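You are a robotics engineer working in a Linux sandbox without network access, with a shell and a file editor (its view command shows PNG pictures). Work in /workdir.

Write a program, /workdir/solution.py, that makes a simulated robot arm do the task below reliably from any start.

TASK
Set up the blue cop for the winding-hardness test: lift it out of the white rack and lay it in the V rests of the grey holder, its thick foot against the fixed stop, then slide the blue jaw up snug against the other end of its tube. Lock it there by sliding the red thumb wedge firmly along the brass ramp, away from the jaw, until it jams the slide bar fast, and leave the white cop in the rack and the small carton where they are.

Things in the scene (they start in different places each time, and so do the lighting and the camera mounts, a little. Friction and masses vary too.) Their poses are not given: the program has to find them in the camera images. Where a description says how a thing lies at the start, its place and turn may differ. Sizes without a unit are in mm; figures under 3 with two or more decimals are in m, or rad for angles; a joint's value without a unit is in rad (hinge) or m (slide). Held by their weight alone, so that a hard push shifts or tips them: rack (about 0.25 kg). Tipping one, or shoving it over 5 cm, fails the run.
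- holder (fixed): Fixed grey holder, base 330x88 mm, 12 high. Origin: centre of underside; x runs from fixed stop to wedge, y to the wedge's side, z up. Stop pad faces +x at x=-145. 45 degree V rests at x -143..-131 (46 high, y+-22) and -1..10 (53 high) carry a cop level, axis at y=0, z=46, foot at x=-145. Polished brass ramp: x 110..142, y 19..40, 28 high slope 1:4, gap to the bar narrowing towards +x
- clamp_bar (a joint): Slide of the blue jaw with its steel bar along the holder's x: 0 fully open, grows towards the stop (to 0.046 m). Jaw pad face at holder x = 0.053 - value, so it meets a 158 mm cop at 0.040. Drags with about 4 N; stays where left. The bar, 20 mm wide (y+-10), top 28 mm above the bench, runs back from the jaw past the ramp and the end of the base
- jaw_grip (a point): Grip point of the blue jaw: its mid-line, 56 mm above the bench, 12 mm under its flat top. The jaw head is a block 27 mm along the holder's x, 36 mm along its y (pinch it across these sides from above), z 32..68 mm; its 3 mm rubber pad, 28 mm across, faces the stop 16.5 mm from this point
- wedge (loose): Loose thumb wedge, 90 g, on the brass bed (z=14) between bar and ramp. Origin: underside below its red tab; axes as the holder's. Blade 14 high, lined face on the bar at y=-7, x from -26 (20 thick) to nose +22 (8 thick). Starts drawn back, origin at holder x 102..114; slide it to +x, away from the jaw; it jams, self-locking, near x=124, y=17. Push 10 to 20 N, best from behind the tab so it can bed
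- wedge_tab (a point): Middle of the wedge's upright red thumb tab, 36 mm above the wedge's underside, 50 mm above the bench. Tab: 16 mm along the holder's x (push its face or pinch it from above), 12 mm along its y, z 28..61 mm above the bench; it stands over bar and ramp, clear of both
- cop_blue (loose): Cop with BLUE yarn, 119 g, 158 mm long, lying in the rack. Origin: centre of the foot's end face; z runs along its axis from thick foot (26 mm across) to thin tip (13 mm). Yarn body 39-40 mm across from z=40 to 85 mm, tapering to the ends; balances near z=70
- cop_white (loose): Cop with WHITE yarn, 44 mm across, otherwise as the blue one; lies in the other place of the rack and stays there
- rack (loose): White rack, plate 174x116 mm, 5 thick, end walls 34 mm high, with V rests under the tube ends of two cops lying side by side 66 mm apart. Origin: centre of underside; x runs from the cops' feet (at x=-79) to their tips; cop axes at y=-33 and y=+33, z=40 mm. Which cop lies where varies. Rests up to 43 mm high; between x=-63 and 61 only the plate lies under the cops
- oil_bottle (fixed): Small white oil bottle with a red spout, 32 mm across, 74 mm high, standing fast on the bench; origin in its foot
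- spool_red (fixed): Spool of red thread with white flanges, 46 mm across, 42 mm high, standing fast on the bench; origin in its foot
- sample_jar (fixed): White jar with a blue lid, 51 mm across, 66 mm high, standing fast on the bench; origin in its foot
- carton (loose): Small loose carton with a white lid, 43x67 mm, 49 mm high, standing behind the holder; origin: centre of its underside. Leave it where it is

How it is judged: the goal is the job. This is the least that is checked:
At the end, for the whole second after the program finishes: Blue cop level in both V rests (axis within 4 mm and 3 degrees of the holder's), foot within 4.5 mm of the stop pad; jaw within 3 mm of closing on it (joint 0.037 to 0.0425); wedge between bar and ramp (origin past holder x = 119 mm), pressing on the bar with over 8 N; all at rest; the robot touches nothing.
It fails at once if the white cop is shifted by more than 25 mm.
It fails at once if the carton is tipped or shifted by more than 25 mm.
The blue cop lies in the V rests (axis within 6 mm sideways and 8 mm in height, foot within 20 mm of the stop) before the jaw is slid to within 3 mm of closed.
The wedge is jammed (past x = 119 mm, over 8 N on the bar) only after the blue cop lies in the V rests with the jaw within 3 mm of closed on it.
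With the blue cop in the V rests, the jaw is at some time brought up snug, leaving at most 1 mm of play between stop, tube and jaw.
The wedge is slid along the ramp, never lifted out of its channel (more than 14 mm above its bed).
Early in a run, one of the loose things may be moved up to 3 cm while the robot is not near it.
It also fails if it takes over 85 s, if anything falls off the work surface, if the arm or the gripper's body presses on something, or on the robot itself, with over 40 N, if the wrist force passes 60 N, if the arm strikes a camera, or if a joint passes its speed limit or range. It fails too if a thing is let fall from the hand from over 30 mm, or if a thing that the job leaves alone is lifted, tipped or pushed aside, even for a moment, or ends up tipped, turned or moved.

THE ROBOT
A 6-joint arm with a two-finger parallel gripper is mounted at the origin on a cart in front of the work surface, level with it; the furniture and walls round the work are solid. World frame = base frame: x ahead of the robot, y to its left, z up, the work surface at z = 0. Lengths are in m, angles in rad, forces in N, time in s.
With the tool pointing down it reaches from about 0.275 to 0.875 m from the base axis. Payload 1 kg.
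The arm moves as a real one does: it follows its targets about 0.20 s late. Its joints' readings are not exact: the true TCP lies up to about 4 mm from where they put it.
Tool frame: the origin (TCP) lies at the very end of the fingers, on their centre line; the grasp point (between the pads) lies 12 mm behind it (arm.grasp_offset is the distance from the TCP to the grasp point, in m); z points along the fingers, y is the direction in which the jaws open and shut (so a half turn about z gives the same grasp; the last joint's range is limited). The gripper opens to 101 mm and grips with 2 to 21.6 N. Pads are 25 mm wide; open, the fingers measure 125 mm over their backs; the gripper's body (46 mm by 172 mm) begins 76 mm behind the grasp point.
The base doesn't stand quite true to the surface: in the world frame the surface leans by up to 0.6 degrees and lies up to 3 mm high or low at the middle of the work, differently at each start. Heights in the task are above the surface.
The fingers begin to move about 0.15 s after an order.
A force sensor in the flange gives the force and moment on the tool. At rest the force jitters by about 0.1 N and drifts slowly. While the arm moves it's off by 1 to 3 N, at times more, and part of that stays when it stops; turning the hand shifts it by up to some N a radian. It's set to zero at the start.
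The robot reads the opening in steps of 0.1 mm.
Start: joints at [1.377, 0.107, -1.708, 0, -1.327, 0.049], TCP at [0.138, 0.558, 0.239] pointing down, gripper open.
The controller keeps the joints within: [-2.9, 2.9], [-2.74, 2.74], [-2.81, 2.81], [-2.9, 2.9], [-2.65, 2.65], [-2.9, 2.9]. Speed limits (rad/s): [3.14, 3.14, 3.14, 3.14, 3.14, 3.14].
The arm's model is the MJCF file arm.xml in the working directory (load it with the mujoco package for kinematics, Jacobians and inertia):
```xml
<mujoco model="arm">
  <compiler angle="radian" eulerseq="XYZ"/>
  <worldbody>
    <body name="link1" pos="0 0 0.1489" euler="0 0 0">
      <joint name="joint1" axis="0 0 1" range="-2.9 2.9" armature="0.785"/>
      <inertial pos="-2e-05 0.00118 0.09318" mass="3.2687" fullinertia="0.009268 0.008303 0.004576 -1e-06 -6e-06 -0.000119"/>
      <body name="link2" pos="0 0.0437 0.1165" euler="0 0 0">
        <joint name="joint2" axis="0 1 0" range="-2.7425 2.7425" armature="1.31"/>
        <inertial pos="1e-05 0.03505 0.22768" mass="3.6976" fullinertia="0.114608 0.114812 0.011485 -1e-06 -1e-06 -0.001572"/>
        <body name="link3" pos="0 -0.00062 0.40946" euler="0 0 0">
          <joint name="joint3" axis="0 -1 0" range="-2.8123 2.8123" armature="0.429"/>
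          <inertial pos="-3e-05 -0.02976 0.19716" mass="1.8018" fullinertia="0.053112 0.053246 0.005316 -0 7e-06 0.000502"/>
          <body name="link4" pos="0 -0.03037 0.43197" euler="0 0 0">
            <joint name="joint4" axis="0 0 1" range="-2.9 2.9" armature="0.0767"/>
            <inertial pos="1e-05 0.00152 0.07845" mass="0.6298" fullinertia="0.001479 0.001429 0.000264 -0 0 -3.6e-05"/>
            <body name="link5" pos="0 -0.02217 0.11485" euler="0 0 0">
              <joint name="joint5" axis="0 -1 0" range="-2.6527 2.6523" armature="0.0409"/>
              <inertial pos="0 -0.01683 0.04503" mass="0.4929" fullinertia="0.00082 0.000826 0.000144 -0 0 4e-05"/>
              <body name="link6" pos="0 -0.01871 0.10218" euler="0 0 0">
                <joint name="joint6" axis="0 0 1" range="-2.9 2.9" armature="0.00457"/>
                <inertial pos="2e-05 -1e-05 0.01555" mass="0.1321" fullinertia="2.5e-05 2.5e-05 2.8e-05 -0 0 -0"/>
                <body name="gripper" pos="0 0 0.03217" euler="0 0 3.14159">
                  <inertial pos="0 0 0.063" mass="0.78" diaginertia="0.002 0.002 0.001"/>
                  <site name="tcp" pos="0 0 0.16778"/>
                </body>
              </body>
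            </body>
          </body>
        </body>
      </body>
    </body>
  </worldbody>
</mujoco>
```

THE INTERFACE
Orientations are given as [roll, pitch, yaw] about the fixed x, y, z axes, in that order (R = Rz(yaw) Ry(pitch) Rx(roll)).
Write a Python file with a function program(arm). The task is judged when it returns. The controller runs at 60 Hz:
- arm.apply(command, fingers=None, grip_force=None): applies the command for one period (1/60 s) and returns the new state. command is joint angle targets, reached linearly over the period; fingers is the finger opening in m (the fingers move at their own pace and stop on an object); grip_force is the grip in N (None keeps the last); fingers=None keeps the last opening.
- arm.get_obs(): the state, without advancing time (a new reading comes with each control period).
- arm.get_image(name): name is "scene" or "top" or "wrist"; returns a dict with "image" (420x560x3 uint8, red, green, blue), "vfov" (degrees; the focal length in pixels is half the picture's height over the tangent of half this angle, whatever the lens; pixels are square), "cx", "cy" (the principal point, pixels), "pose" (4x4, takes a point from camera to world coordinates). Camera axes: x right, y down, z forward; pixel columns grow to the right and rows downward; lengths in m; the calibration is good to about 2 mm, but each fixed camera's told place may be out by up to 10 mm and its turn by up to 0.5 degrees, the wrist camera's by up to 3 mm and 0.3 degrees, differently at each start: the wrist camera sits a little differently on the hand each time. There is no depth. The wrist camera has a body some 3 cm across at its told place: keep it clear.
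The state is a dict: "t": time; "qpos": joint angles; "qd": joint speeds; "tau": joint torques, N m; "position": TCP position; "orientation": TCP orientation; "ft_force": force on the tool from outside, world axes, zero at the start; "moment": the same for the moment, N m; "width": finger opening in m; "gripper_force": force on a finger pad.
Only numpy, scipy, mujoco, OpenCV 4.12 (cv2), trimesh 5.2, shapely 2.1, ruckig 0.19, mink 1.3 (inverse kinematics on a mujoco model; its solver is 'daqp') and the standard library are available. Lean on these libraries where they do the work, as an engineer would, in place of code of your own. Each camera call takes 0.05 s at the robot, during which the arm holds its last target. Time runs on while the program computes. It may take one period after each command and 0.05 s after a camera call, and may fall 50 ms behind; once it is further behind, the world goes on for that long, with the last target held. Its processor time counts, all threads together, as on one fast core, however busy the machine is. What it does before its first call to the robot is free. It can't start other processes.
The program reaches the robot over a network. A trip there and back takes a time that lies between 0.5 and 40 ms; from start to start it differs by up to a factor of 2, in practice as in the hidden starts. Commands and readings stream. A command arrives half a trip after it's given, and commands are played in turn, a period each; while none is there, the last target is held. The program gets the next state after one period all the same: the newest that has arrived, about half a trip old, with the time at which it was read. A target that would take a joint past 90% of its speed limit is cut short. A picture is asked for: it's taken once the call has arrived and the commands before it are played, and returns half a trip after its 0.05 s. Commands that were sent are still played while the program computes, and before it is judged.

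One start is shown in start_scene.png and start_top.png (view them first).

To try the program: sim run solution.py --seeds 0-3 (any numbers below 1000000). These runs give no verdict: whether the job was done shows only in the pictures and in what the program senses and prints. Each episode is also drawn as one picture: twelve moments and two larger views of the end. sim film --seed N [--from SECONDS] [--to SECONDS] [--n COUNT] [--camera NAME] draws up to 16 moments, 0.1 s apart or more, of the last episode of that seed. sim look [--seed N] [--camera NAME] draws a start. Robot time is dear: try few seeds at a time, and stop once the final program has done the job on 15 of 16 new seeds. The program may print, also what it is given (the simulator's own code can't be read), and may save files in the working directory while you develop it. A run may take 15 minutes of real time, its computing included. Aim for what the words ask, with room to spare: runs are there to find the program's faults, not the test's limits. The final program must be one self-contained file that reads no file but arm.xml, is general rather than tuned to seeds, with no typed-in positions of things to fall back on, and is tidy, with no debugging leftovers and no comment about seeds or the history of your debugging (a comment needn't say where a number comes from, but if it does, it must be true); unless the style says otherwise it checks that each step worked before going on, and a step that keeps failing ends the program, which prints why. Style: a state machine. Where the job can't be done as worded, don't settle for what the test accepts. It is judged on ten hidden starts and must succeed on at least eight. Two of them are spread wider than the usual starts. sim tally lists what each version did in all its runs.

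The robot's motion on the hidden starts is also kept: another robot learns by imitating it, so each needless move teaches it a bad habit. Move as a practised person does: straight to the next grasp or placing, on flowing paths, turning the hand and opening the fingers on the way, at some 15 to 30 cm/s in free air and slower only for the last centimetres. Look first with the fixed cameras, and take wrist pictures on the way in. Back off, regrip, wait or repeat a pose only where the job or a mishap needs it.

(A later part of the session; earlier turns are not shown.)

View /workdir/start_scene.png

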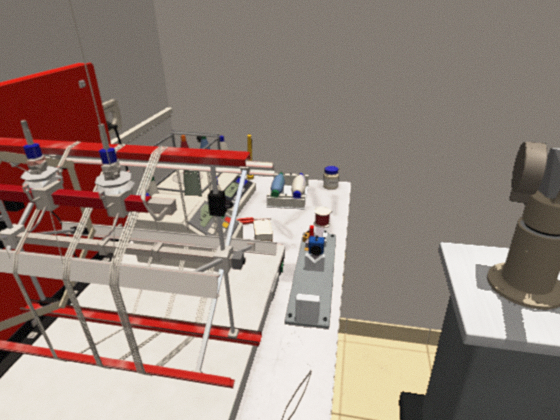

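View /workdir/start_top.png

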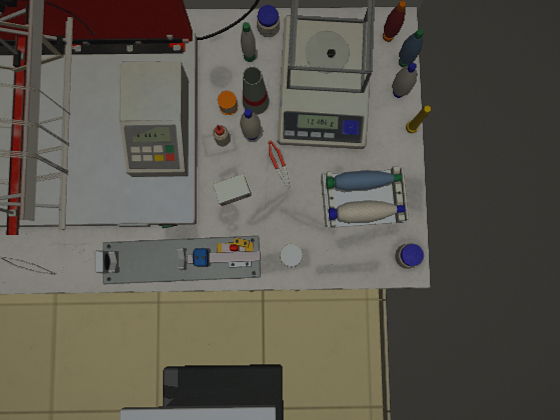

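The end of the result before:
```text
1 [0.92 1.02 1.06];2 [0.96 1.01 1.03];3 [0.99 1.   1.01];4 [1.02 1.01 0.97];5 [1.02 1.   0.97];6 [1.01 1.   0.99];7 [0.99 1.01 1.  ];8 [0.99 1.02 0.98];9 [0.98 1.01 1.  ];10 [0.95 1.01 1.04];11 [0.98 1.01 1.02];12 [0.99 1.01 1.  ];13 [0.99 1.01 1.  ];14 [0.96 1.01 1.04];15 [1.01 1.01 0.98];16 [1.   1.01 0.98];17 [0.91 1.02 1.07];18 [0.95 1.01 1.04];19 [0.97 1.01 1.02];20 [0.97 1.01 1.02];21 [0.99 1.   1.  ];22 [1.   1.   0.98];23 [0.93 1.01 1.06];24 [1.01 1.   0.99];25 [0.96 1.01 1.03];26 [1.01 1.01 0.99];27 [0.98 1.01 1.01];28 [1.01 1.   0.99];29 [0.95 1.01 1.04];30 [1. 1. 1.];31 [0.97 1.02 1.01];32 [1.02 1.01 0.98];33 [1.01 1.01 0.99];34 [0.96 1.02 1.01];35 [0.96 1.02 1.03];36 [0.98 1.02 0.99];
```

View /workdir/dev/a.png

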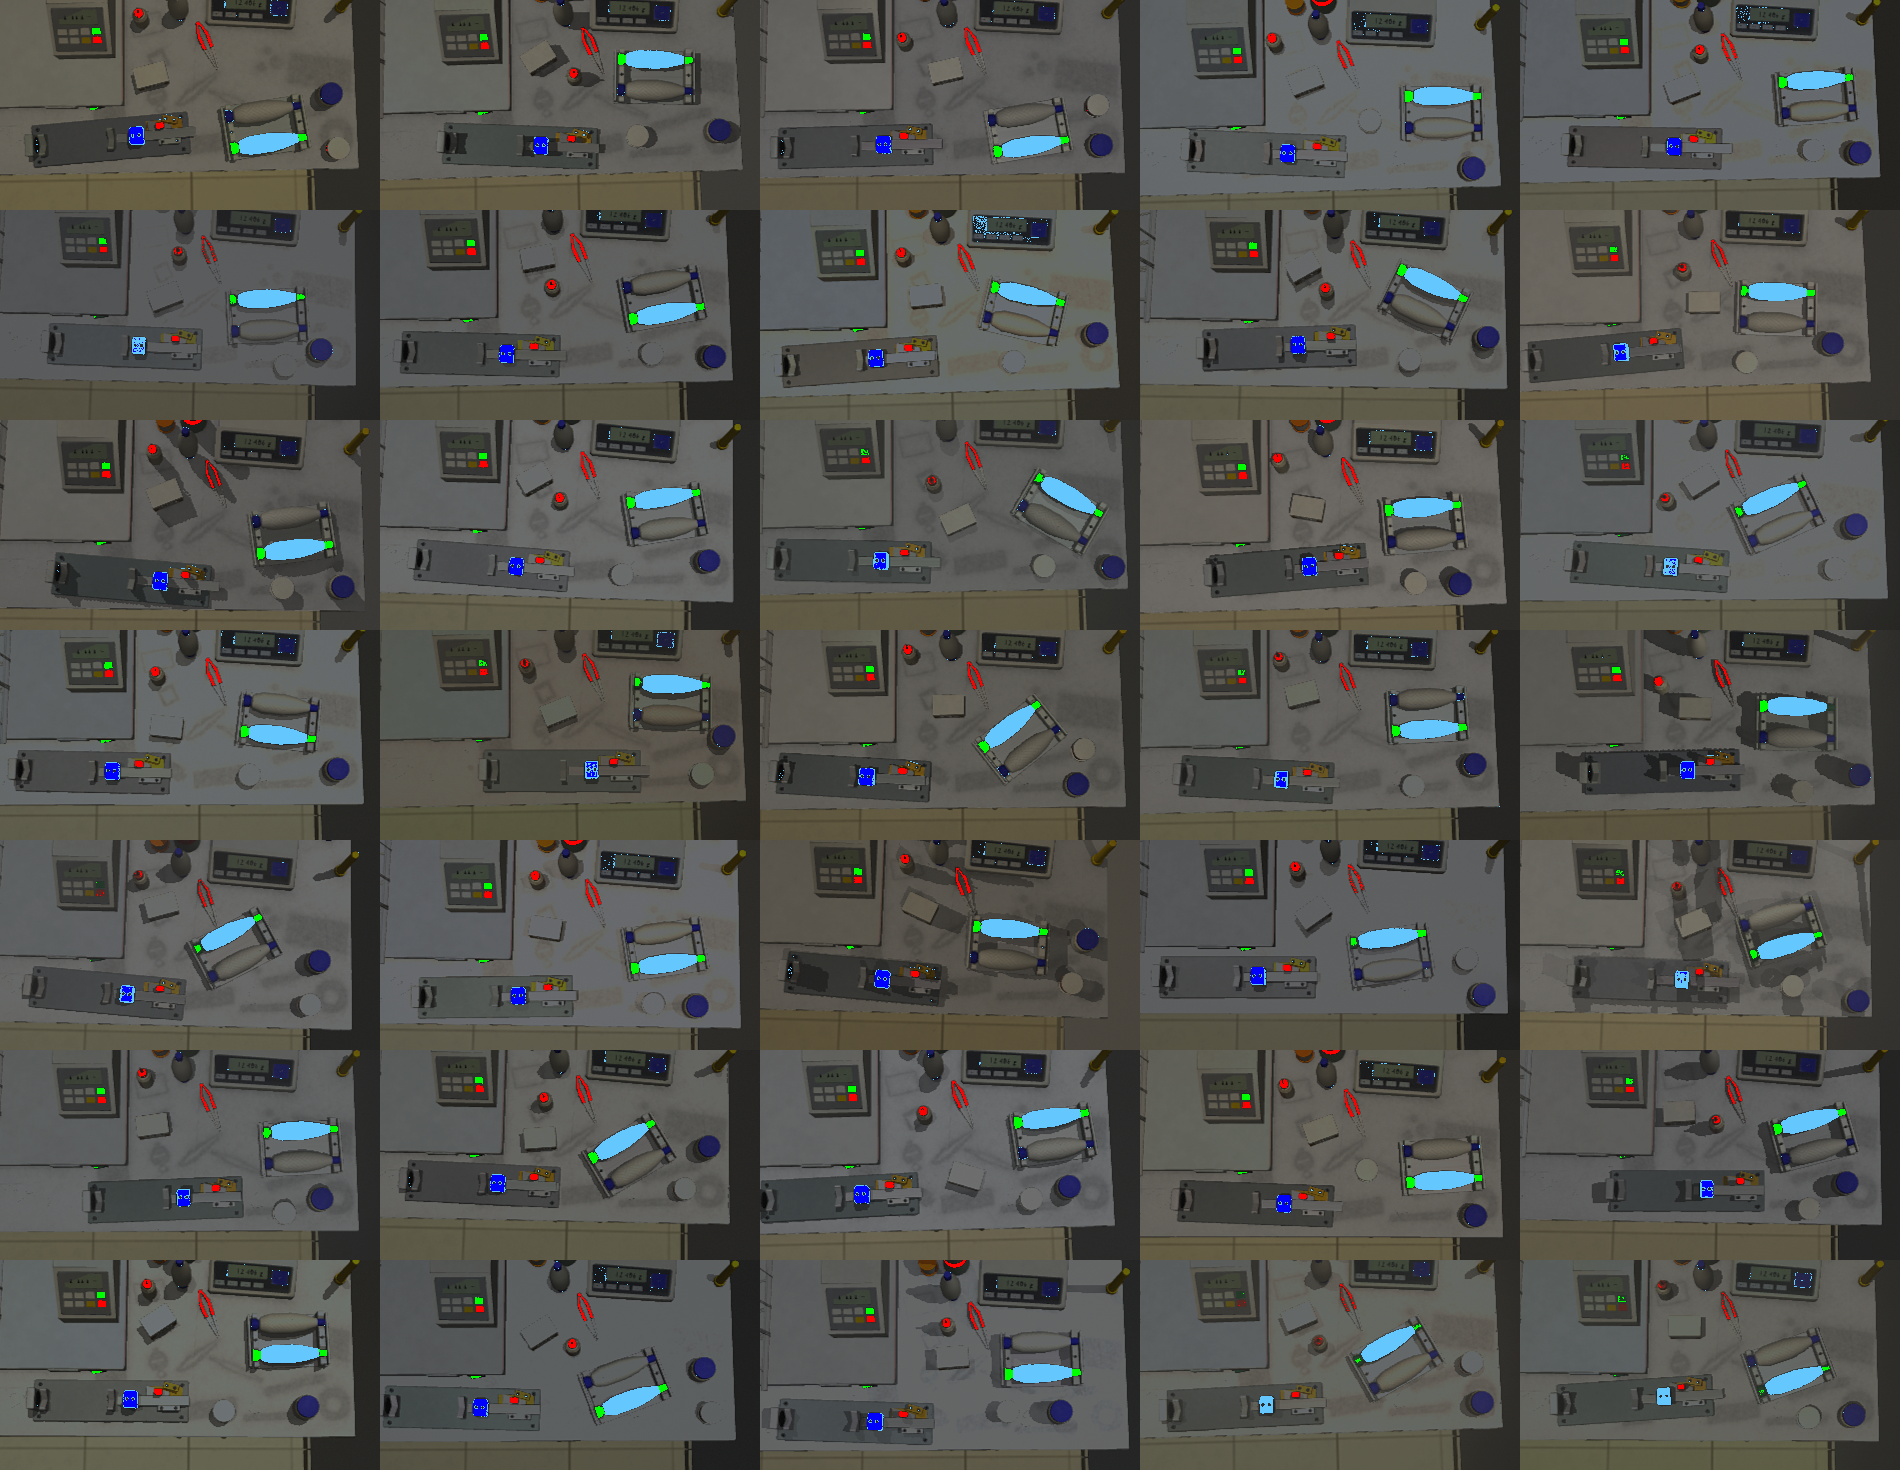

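```bash
cd /workdir; cat > dev/survey.py <<'E'
import numpy as np, pickle, time, os, cv2, mujoco
from scipy.spatial.transform import Rotation as Ro
m=mujoco.MjModel.from_xml_path('arm.xml'); d=mujoco.MjData(m)
def ik(p,q):
    R=Ro.from_euler('xyz',[np.pi,0,p[3]]).as_matrix(); q=q.copy(); J=np.zeros((6,6))
    for _ in range(10):
        d.qpos[:]=q; mujoco.mj_kinematics(m,d); mujoco.mj_comPos(m,d)
        e=np.r_[p[:3]-d.site_xpos[0],Ro.from_matrix(R@d.site_xmat[0].reshape(3,3).T).as_rotvec()]
        if np.abs(e).max()<1e-6: break
        mujoco.mj_jacSite(m,d,J[:3],J[3:],0); q+=np.linalg.solve(J,e)
    return q
def back(c,uv,z):
    f=210/np.tan(np.radians(c['vfov']/2)); uv=np.atleast_2d(uv)
    r=np.c_[(uv[:,0]-c['cx'])/f,(uv[:,1]-c['cy'])/f,np.ones(len(uv))]@c['pose'][:3,:3].T
    o=c['pose'][:3,3]; return o+r*((z-o[2])/r[:,2:])
def program(arm):
    log=[];pics=[]
    o=arm.get_obs(); S={'q':o['qpos'].copy(),'p':np.r_[o['position'],o['orientation'][2]],'o':o}
    def pic(n,tag):
        c=arm.get_image(n); c['tag']=tag; c['obs']=arm.get_obs(); c['prev']=S['o']; pics.append(c); return c
    def go(p,T,w=None,hold=0,shots=()):
        p=np.array(p,float); p0=S['p']; n=int(T*60)
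        for i in range(1,n+1+int(hold*60)):
            s=min(i/n,1); s=s**3*(10-15*s+6*s*s); S['p']=p0+(p-p0)*s
            S['q']=ik(S['p'],S['q']); S['o']=arm.apply(S['q'],fingers=w); log.append((S['p'],S['q'],S['o']))
            for fr,tag in shots:
                if i==int(fr*n): pic('wrist',tag)
    top=pic('top','top'); pic('scene','scene'); pic('wrist','start')
    f=top['image'].astype(np.float32)+4; wb=np.median((f/f.mean(2,keepdims=True))[100:290,150:430].reshape(-1,3),0)
    H,Sa,V=cv2.split(cv2.cvtColor(np.clip(f/wb,0,255).astype(np.uint8),cv2.COLOR_RGB2HSV))
    n,lab,st,ce=cv2.connectedComponentsWithStats(((H>95)&(H<116)&(Sa>45)).astype(np.uint8))
    k=1+np.argmax(st[1:,4]); P=back(top,np.argwhere(lab==k)[:,::-1],0.04)[:,:2]; c=P.mean(0)
    ax=np.linalg.svd(P-c,full_matrices=False)[2][0]; ax*=-np.sign(ax[1]); ya=np.arctan2(ax[1],ax[0])
    js=[k for k in range(1,n) if 130<st[k,4]<330 and ce[k,1]>220 and ce[k,0]<300]; j=back(top,ce[js[0]],0.066)[0]
    print(c,ya,j)
    Y=-np.pi/2
    go([j[0]-0.03,j[1]+0.04,0.20,Y],3.2,shots=[(0.7,'m1'),(0.85,'m2')],hold=0.5); pic('wrist','h_high'); pic('scene','scene2')
    go([j[0],j[1]+0.12,0.13,Y],1.2,hold=0.4); pic('wrist','h_cop'); pic('scene','scene3')
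    go([j[0],j[1],0.11,Y],1.2,w=0.055,hold=0.4,shots=[(0.6,'m3')]); pic('wrist','h_jaw')
    go([j[0],j[1]-0.01,0.095,Y],0.6,w=0.0,hold=0.7); pic('wrist','h_shut')
    go([*c,0.17,ya],1.8,w=0.052,hold=0.4,shots=[(0.8,'m4')]); pic('wrist','r_high')
    go([*c,0.10,ya],0.8,hold=0.6); pic('wrist','r_low')
    pickle.dump((log,pics),open(f'/workdir/dev/s_{time.time():.3f}_{os.getpid()}.pkl','wb'))
E
time sim run dev/survey.py --seeds 1-2; ls dev/s_* pics | tail -30
```

```text
seed 1: ran (14.04 s, 0.05 s of it while the program computed)
  peaks (forces smoothed over 0.04 s; joint_speed as a share of its limit): {'wrist_N': 1.34, 'joint_speed': 0.3}
  printed:
    [ 0.43678384 -0.28099646] -1.4358069899042687 [ 0.45531811 -0.01675192  0.066     ]
seed 2: ran (14.05 s)
  peaks (forces smoothed over 0.04 s; joint_speed as a share of its limit): {'wrist_N': 1.43, 'joint_speed': 0.3}
  printed:
    [ 0.63357031 -0.30282886] -1.6227344315296852 [ 0.45588246 -0.06141384  0.066     ]
seed 1 drawn, picture: /workdir/pics/film_6_1.png
seed 2 drawn, picture: /workdir/pics/film_6_2.png
2 run
dev/s_1799219451.752_1614.pkl
dev/s_1799219453.707_1615.pkl

pics:
film_6_1.png
film_6_2.png
look_1.png
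look_10.png
look_11.png
look_12.png
look_13.png
look_14.png
look_15.png
look_16.png
look_2.png
look_3.png
look_4.png
look_5.png
look_6.png
look_7.png
look_8.png
look_9.png

real	0m47.085s
user	0m0.048s
sys	0m0.009s
```

```bash
cd /workdir; cat > dev/c3.py <<'E'
import pickle,glob,numpy as np,cv2
for i,f in enumerate(sorted(glob.glob('dev/s_*.pkl'))):
    log,pics=pickle.load(open(f,'rb'))
    ims=[]
    for c in pics:
        if c['tag'] in('top','scene','start'): continue
        im=c['image'][...,::-1].copy(); cv2.putText(im,c['tag'],(5,20),0,0.7,(0,255,255),2); ims.append(im)
    cv2.imwrite(f'dev/sv{i}.png',np.vstack([np.hstack(ims[k:k+3]) for k in range(0,12,3)]))
E
python3 dev/c3.py
```

View /workdir/dev/sv0.png

View /workdir/dev/sv1.png

View /workdir/pics/film_6_1.png

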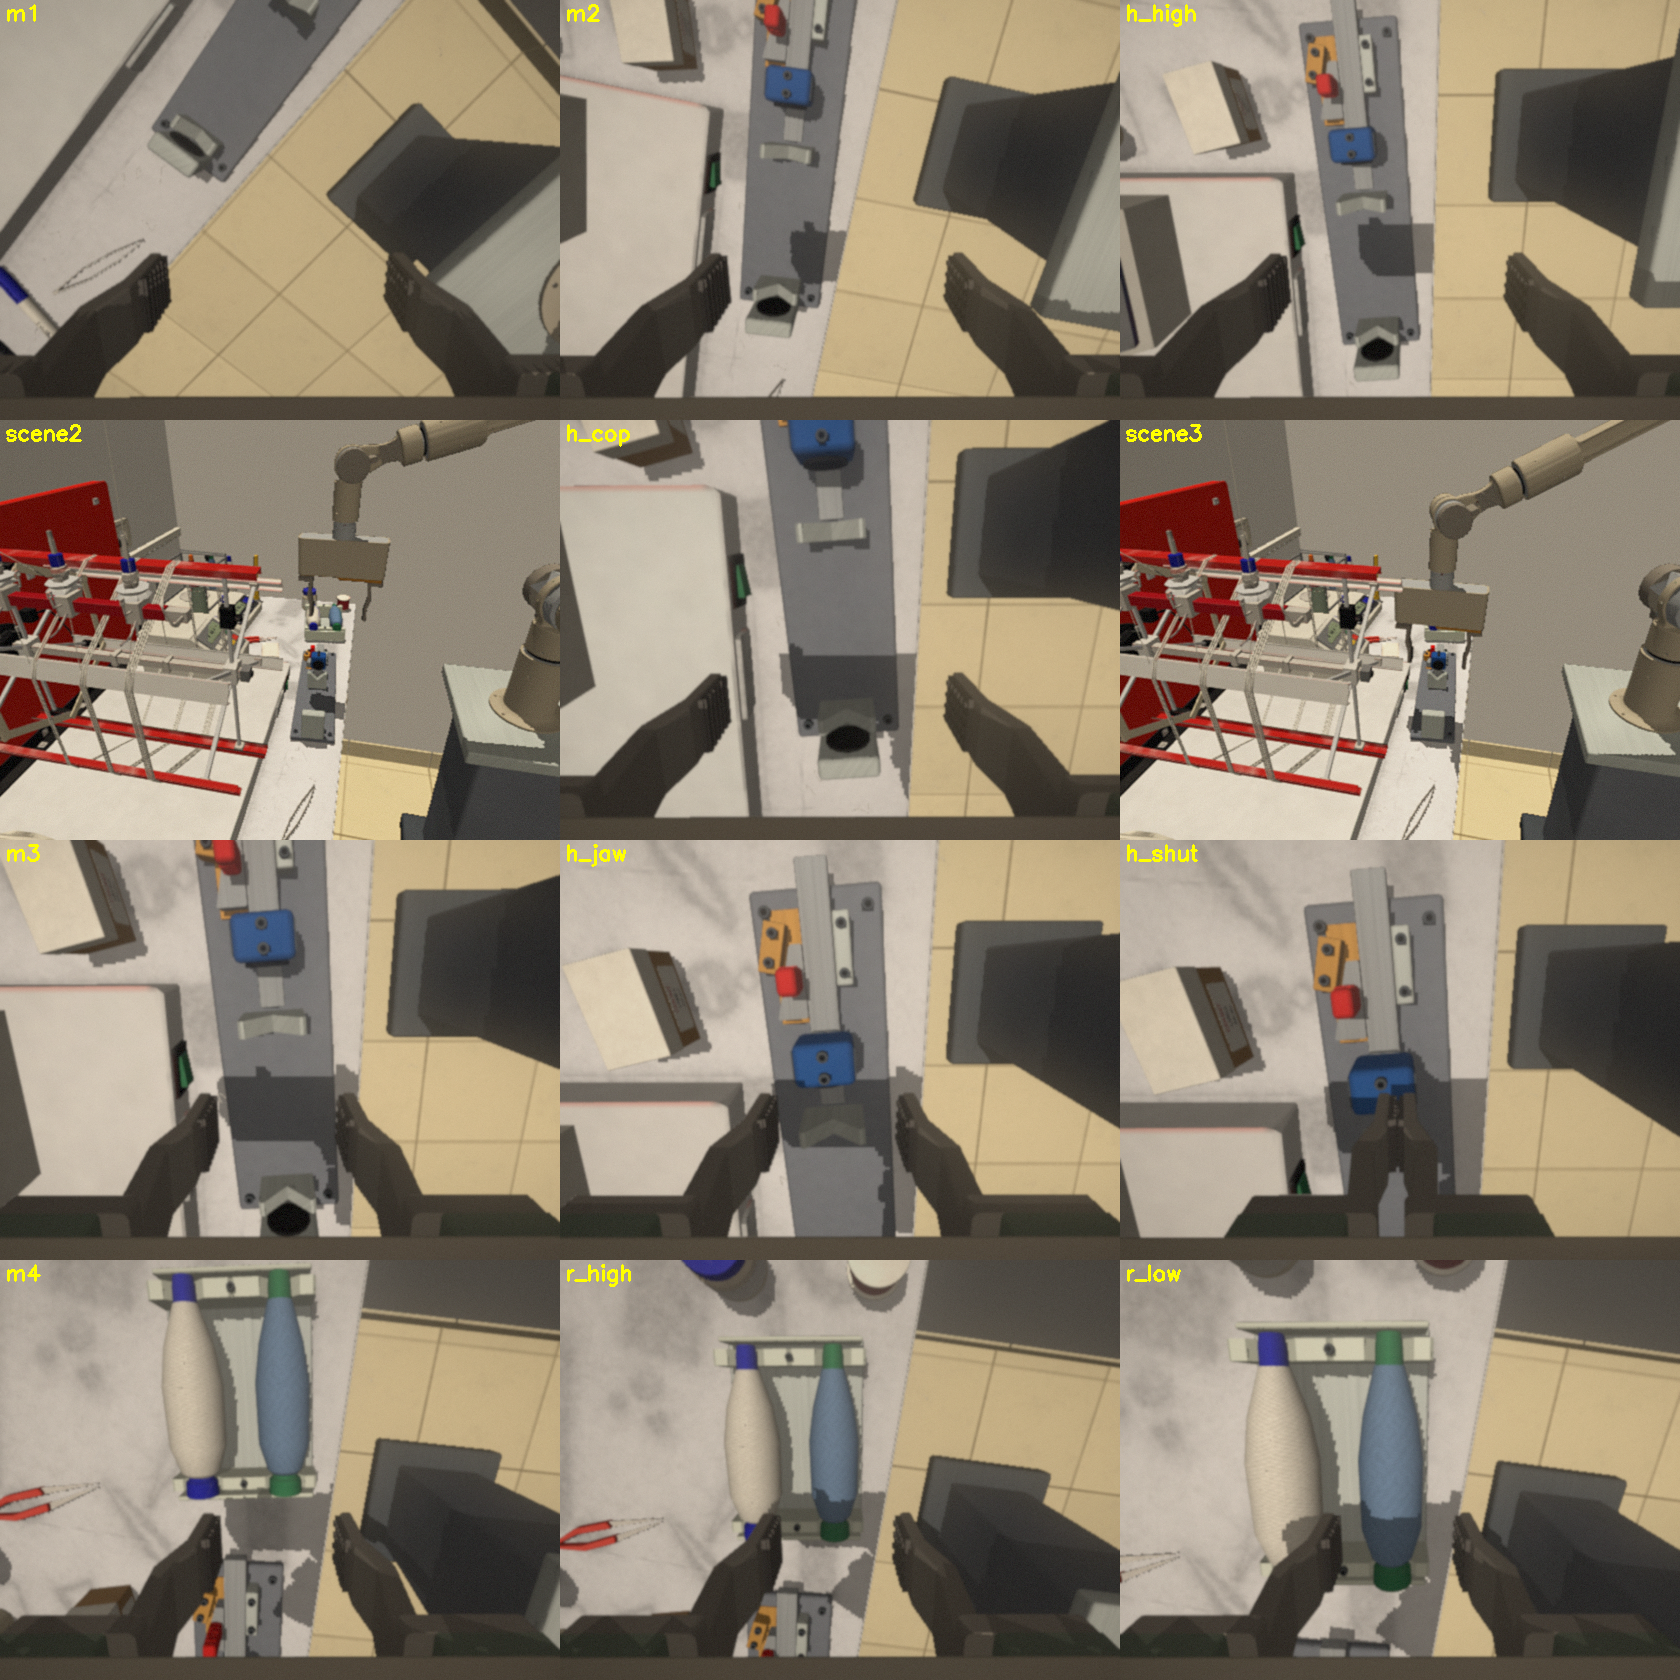

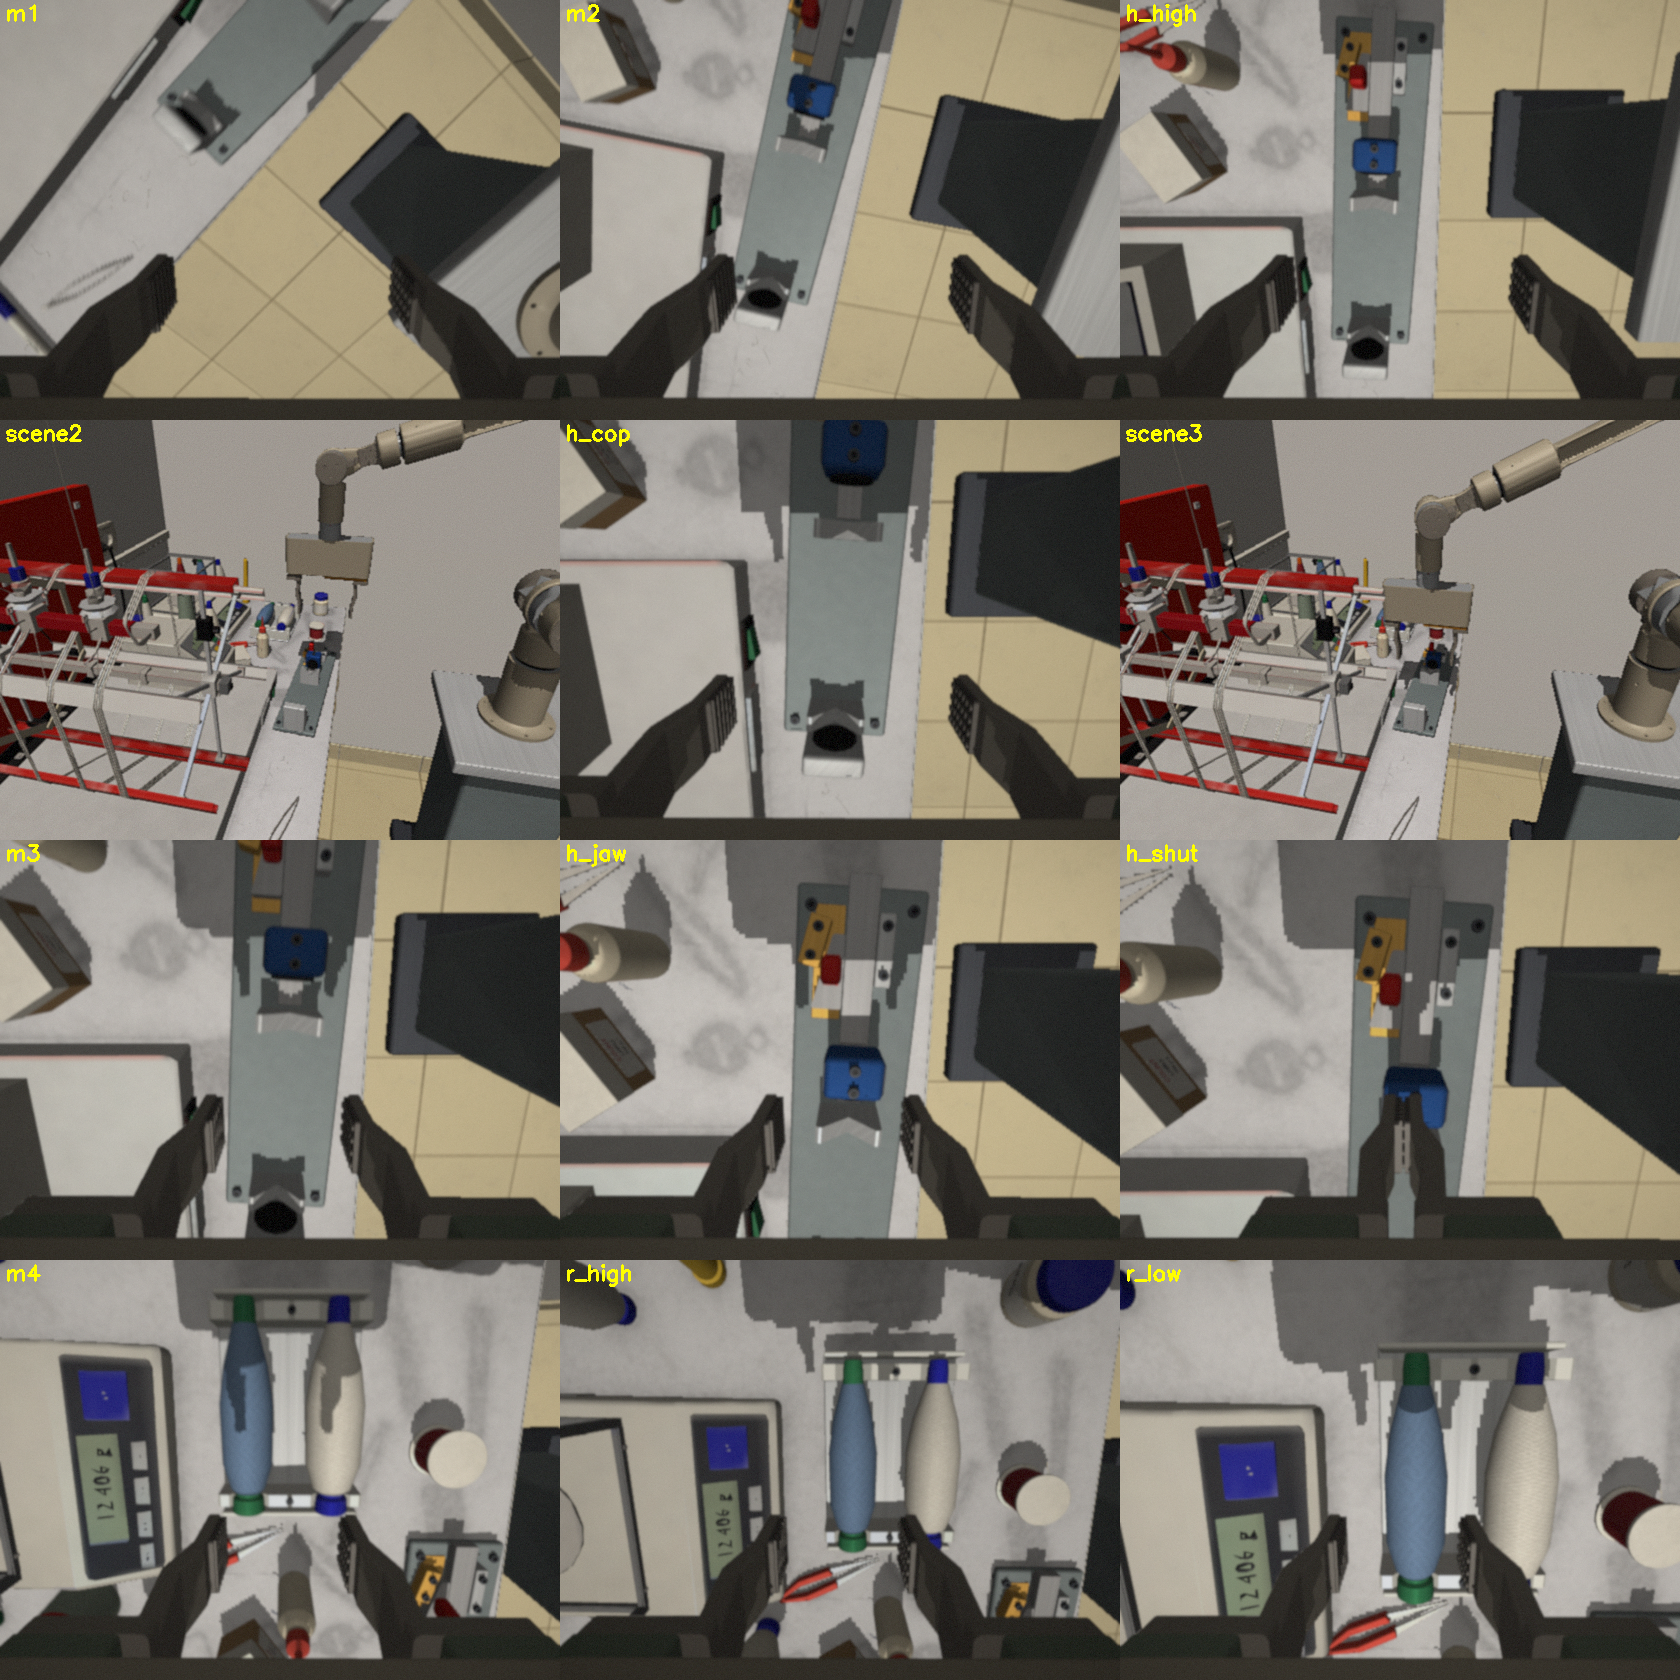

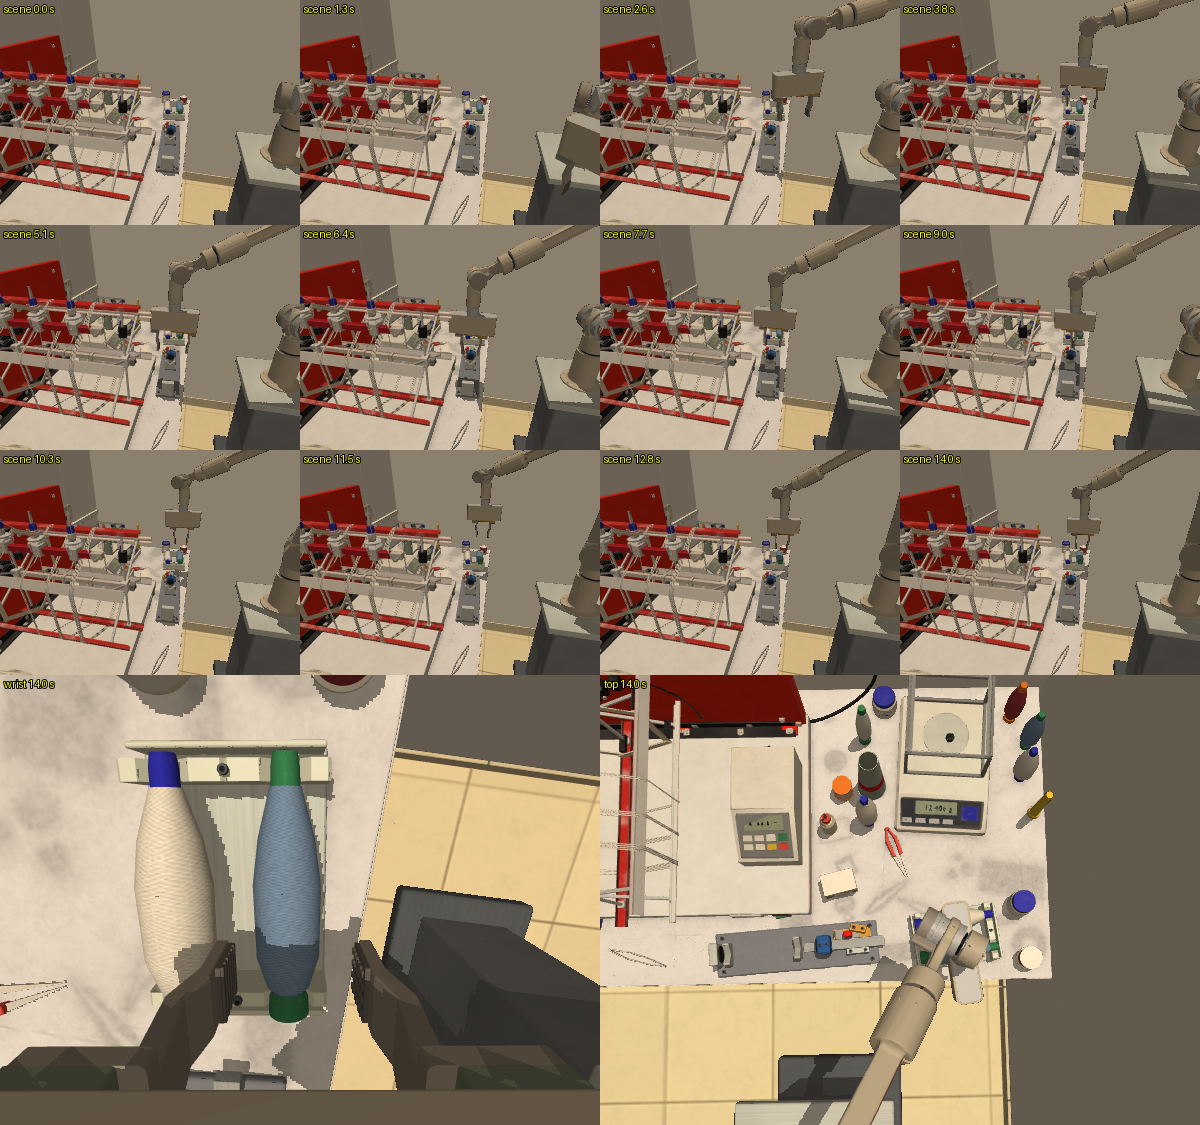

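```bash
cd /workdir; cat > dev/plot.py <<'E'
import numpy as np,cv2
def plot(fn,panels,W=1600,Hh=230):
    out=[]
    cols=[(0,0,220),(0,150,0),(220,0,0),(0,0,0),(200,0,200),(0,160,200)]
    for title,t,Y in panels:
        Y=np.asarray(Y,float).reshape(len(t),-1); im=np.full((Hh,W,3),255,np.uint8)
        lo,hi=Y.min(),Y.max()+1e-9; X=lambda v:(60+(v-t[0])/(t[-1]-t[0])*(W-70)); Z=lambda v:Hh-15-(v-lo)/(hi-lo)*(Hh-30)
        st=10**np.floor(np.log10((hi-lo)/2)); st*=(2 if (hi-lo)/st>10 else 1)
        for v in np.arange(np.ceil(lo/st)*st,hi,st):
            cv2.line(im,(60,int(Z(v))),(W,int(Z(v))),(225,)*3); cv2.putText(im,f'{round(v,6):.4g}',(2,int(Z(v))+4),0,0.4,(0,0,0))
        for v in np.arange(np.ceil(t[0]),t[-1],1):
            cv2.line(im,(int(X(v)),0),(int(X(v)),Hh),(225,)*3); cv2.putText(im,f'{v:.0f}',(int(X(v)),Hh-2),0,0.4,(0,0,0))
        for k in range(Y.shape[1]): cv2.polylines(im,[np.c_[X(np.array(t)),Z(Y[:,k])].astype(np.int32)],False,cols[k],1,cv2.LINE_AA)
        cv2.putText(im,title,(70,14),0,0.5,(0,0,0)); out.append(im)
    cv2.imwrite(fn,np.vstack(out))
E
cat > dev/c4.py <<'E'
import pickle,glob,numpy as np,cv2
from plot import plot
from scipy.spatial.transform import Rotation as Ro
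np.set_printoptions(precision=4,suppress=True,linewidth=150)
P=[]
for i,f in enumerate(sorted(glob.glob('dev/s_*.pkl'))):
    log,pics=pickle.load(open(f,'rb'))
    t=np.array([l[2]['t'] for l in log]); cmd=np.array([l[0] for l in log]); pos=np.array([l[2]['position'] for l in log])
    qe=np.array([l[2]['qpos']-l[1] for l in log])
    P+=[('err mm',t,np.clip((pos-cmd[:,:3])*1e3,-8,8)),('qerr mrad',t,np.clip(qe*1e3,-20,20)),('F',t,[l[2]['ft_force'] for l in log])]
    if i==0: P+=[('speed',t[1:],np.c_[np.linalg.norm(np.diff(pos,axis=0),axis=1)/np.maximum(np.diff(t),1e-3),np.linalg.norm(np.diff(cmd[:,:3],axis=0),axis=1)*60]),('w',t,[l[2]['width'] for l in log])]
    for c in pics[2:]:
        if 'scene' in c['tag']: continue
        o=c['obs'];T=np.eye(4);T[:3,:3]=Ro.from_euler('xyz',o['orientation']).as_matrix();T[:3,3]=o['position']
        print(c['tag'],c['prev']['t'],o['t'],(np.linalg.inv(T)@c['pose'])[:3,3],o['width'])
plot('dev/a.png',P,Hh=200)
log,pics=pickle.load(open(sorted(glob.glob('dev/s_*.pkl'))[0],'rb'))
D={c['tag']:c['image'][...,::-1] for c in pics}
cv2.imwrite('dev/b.png',np.hstack([cv2.resize(D[k][0:420,170:350],None,fx=3.4,fy=3.4,interpolation=cv2.INTER_CUBIC) for k in('h_high','h_jaw','r_low')]))
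E
python3 dev/c4.py
```

View /workdir/dev/a.png

View /workdir/dev/b.png

```text
start 0.0 0.1667 [ 0.0689  0.0003 -0.1469] 0.100716
m1 2.4 2.4583 [ 0.0546 -0.0073 -0.1487] 0.100716
m2 2.9417 3.0 [ 0.0622  0.0003 -0.1481] 0.100716
h_high 3.9833 4.05 [ 0.0691  0.0004 -0.1477] 0.100716
h_cop 5.7083 5.7667 [ 0.0691  0.0004 -0.1478] 0.100716
m3 6.5417 6.6 [ 0.0602  0.0004 -0.1492] 0.055045000000000004
h_jaw 7.4833 7.55 [ 0.069   0.0004 -0.1478] 0.055045000000000004
h_shut 8.85 8.9167 [ 0.0691  0.0004 -0.1478] 0.000436
m4 10.35 10.4083 [ 0.0602 -0.0011 -0.1452] 0.051993000000000004
r_high 11.175 11.2333 [ 0.069   0.0004 -0.1477] 0.051993000000000004
r_low 12.6333 12.6917 [ 0.0691  0.0004 -0.1478] 0.051993000000000004
start 0.0 0.1833 [ 0.0689  0.0004 -0.1473] 0.100716
m1 2.4167 2.4833 [ 0.0512 -0.0093 -0.1495] 0.100716
m2 2.9667 3.0333 [ 0.0604  0.0002 -0.1483] 0.100716
h_high 4.0167 4.0833 [ 0.0691  0.0004 -0.1477] 0.100716
h_cop 5.7417 5.8 [ 0.0691  0.0004 -0.1478] 0.100716
m3 6.5833 6.65 [ 0.0587  0.0004 -0.1494] 0.055045000000000004
h_jaw 7.5333 7.6 [ 0.069   0.0004 -0.1477] 0.055045000000000004
h_shut 8.9 8.9583 [ 0.0691  0.0004 -0.1478] 0.000436
m4 10.3917 10.45 [ 0.0611  0.0068 -0.1454] 0.051993000000000004
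r_high 11.2167 11.2833 [ 0.069   0.0004 -0.1477] 0.051993000000000004
r_low 12.6833 12.75 [ 0.0691  0.0004 -0.1478] 0.051993000000000004
```

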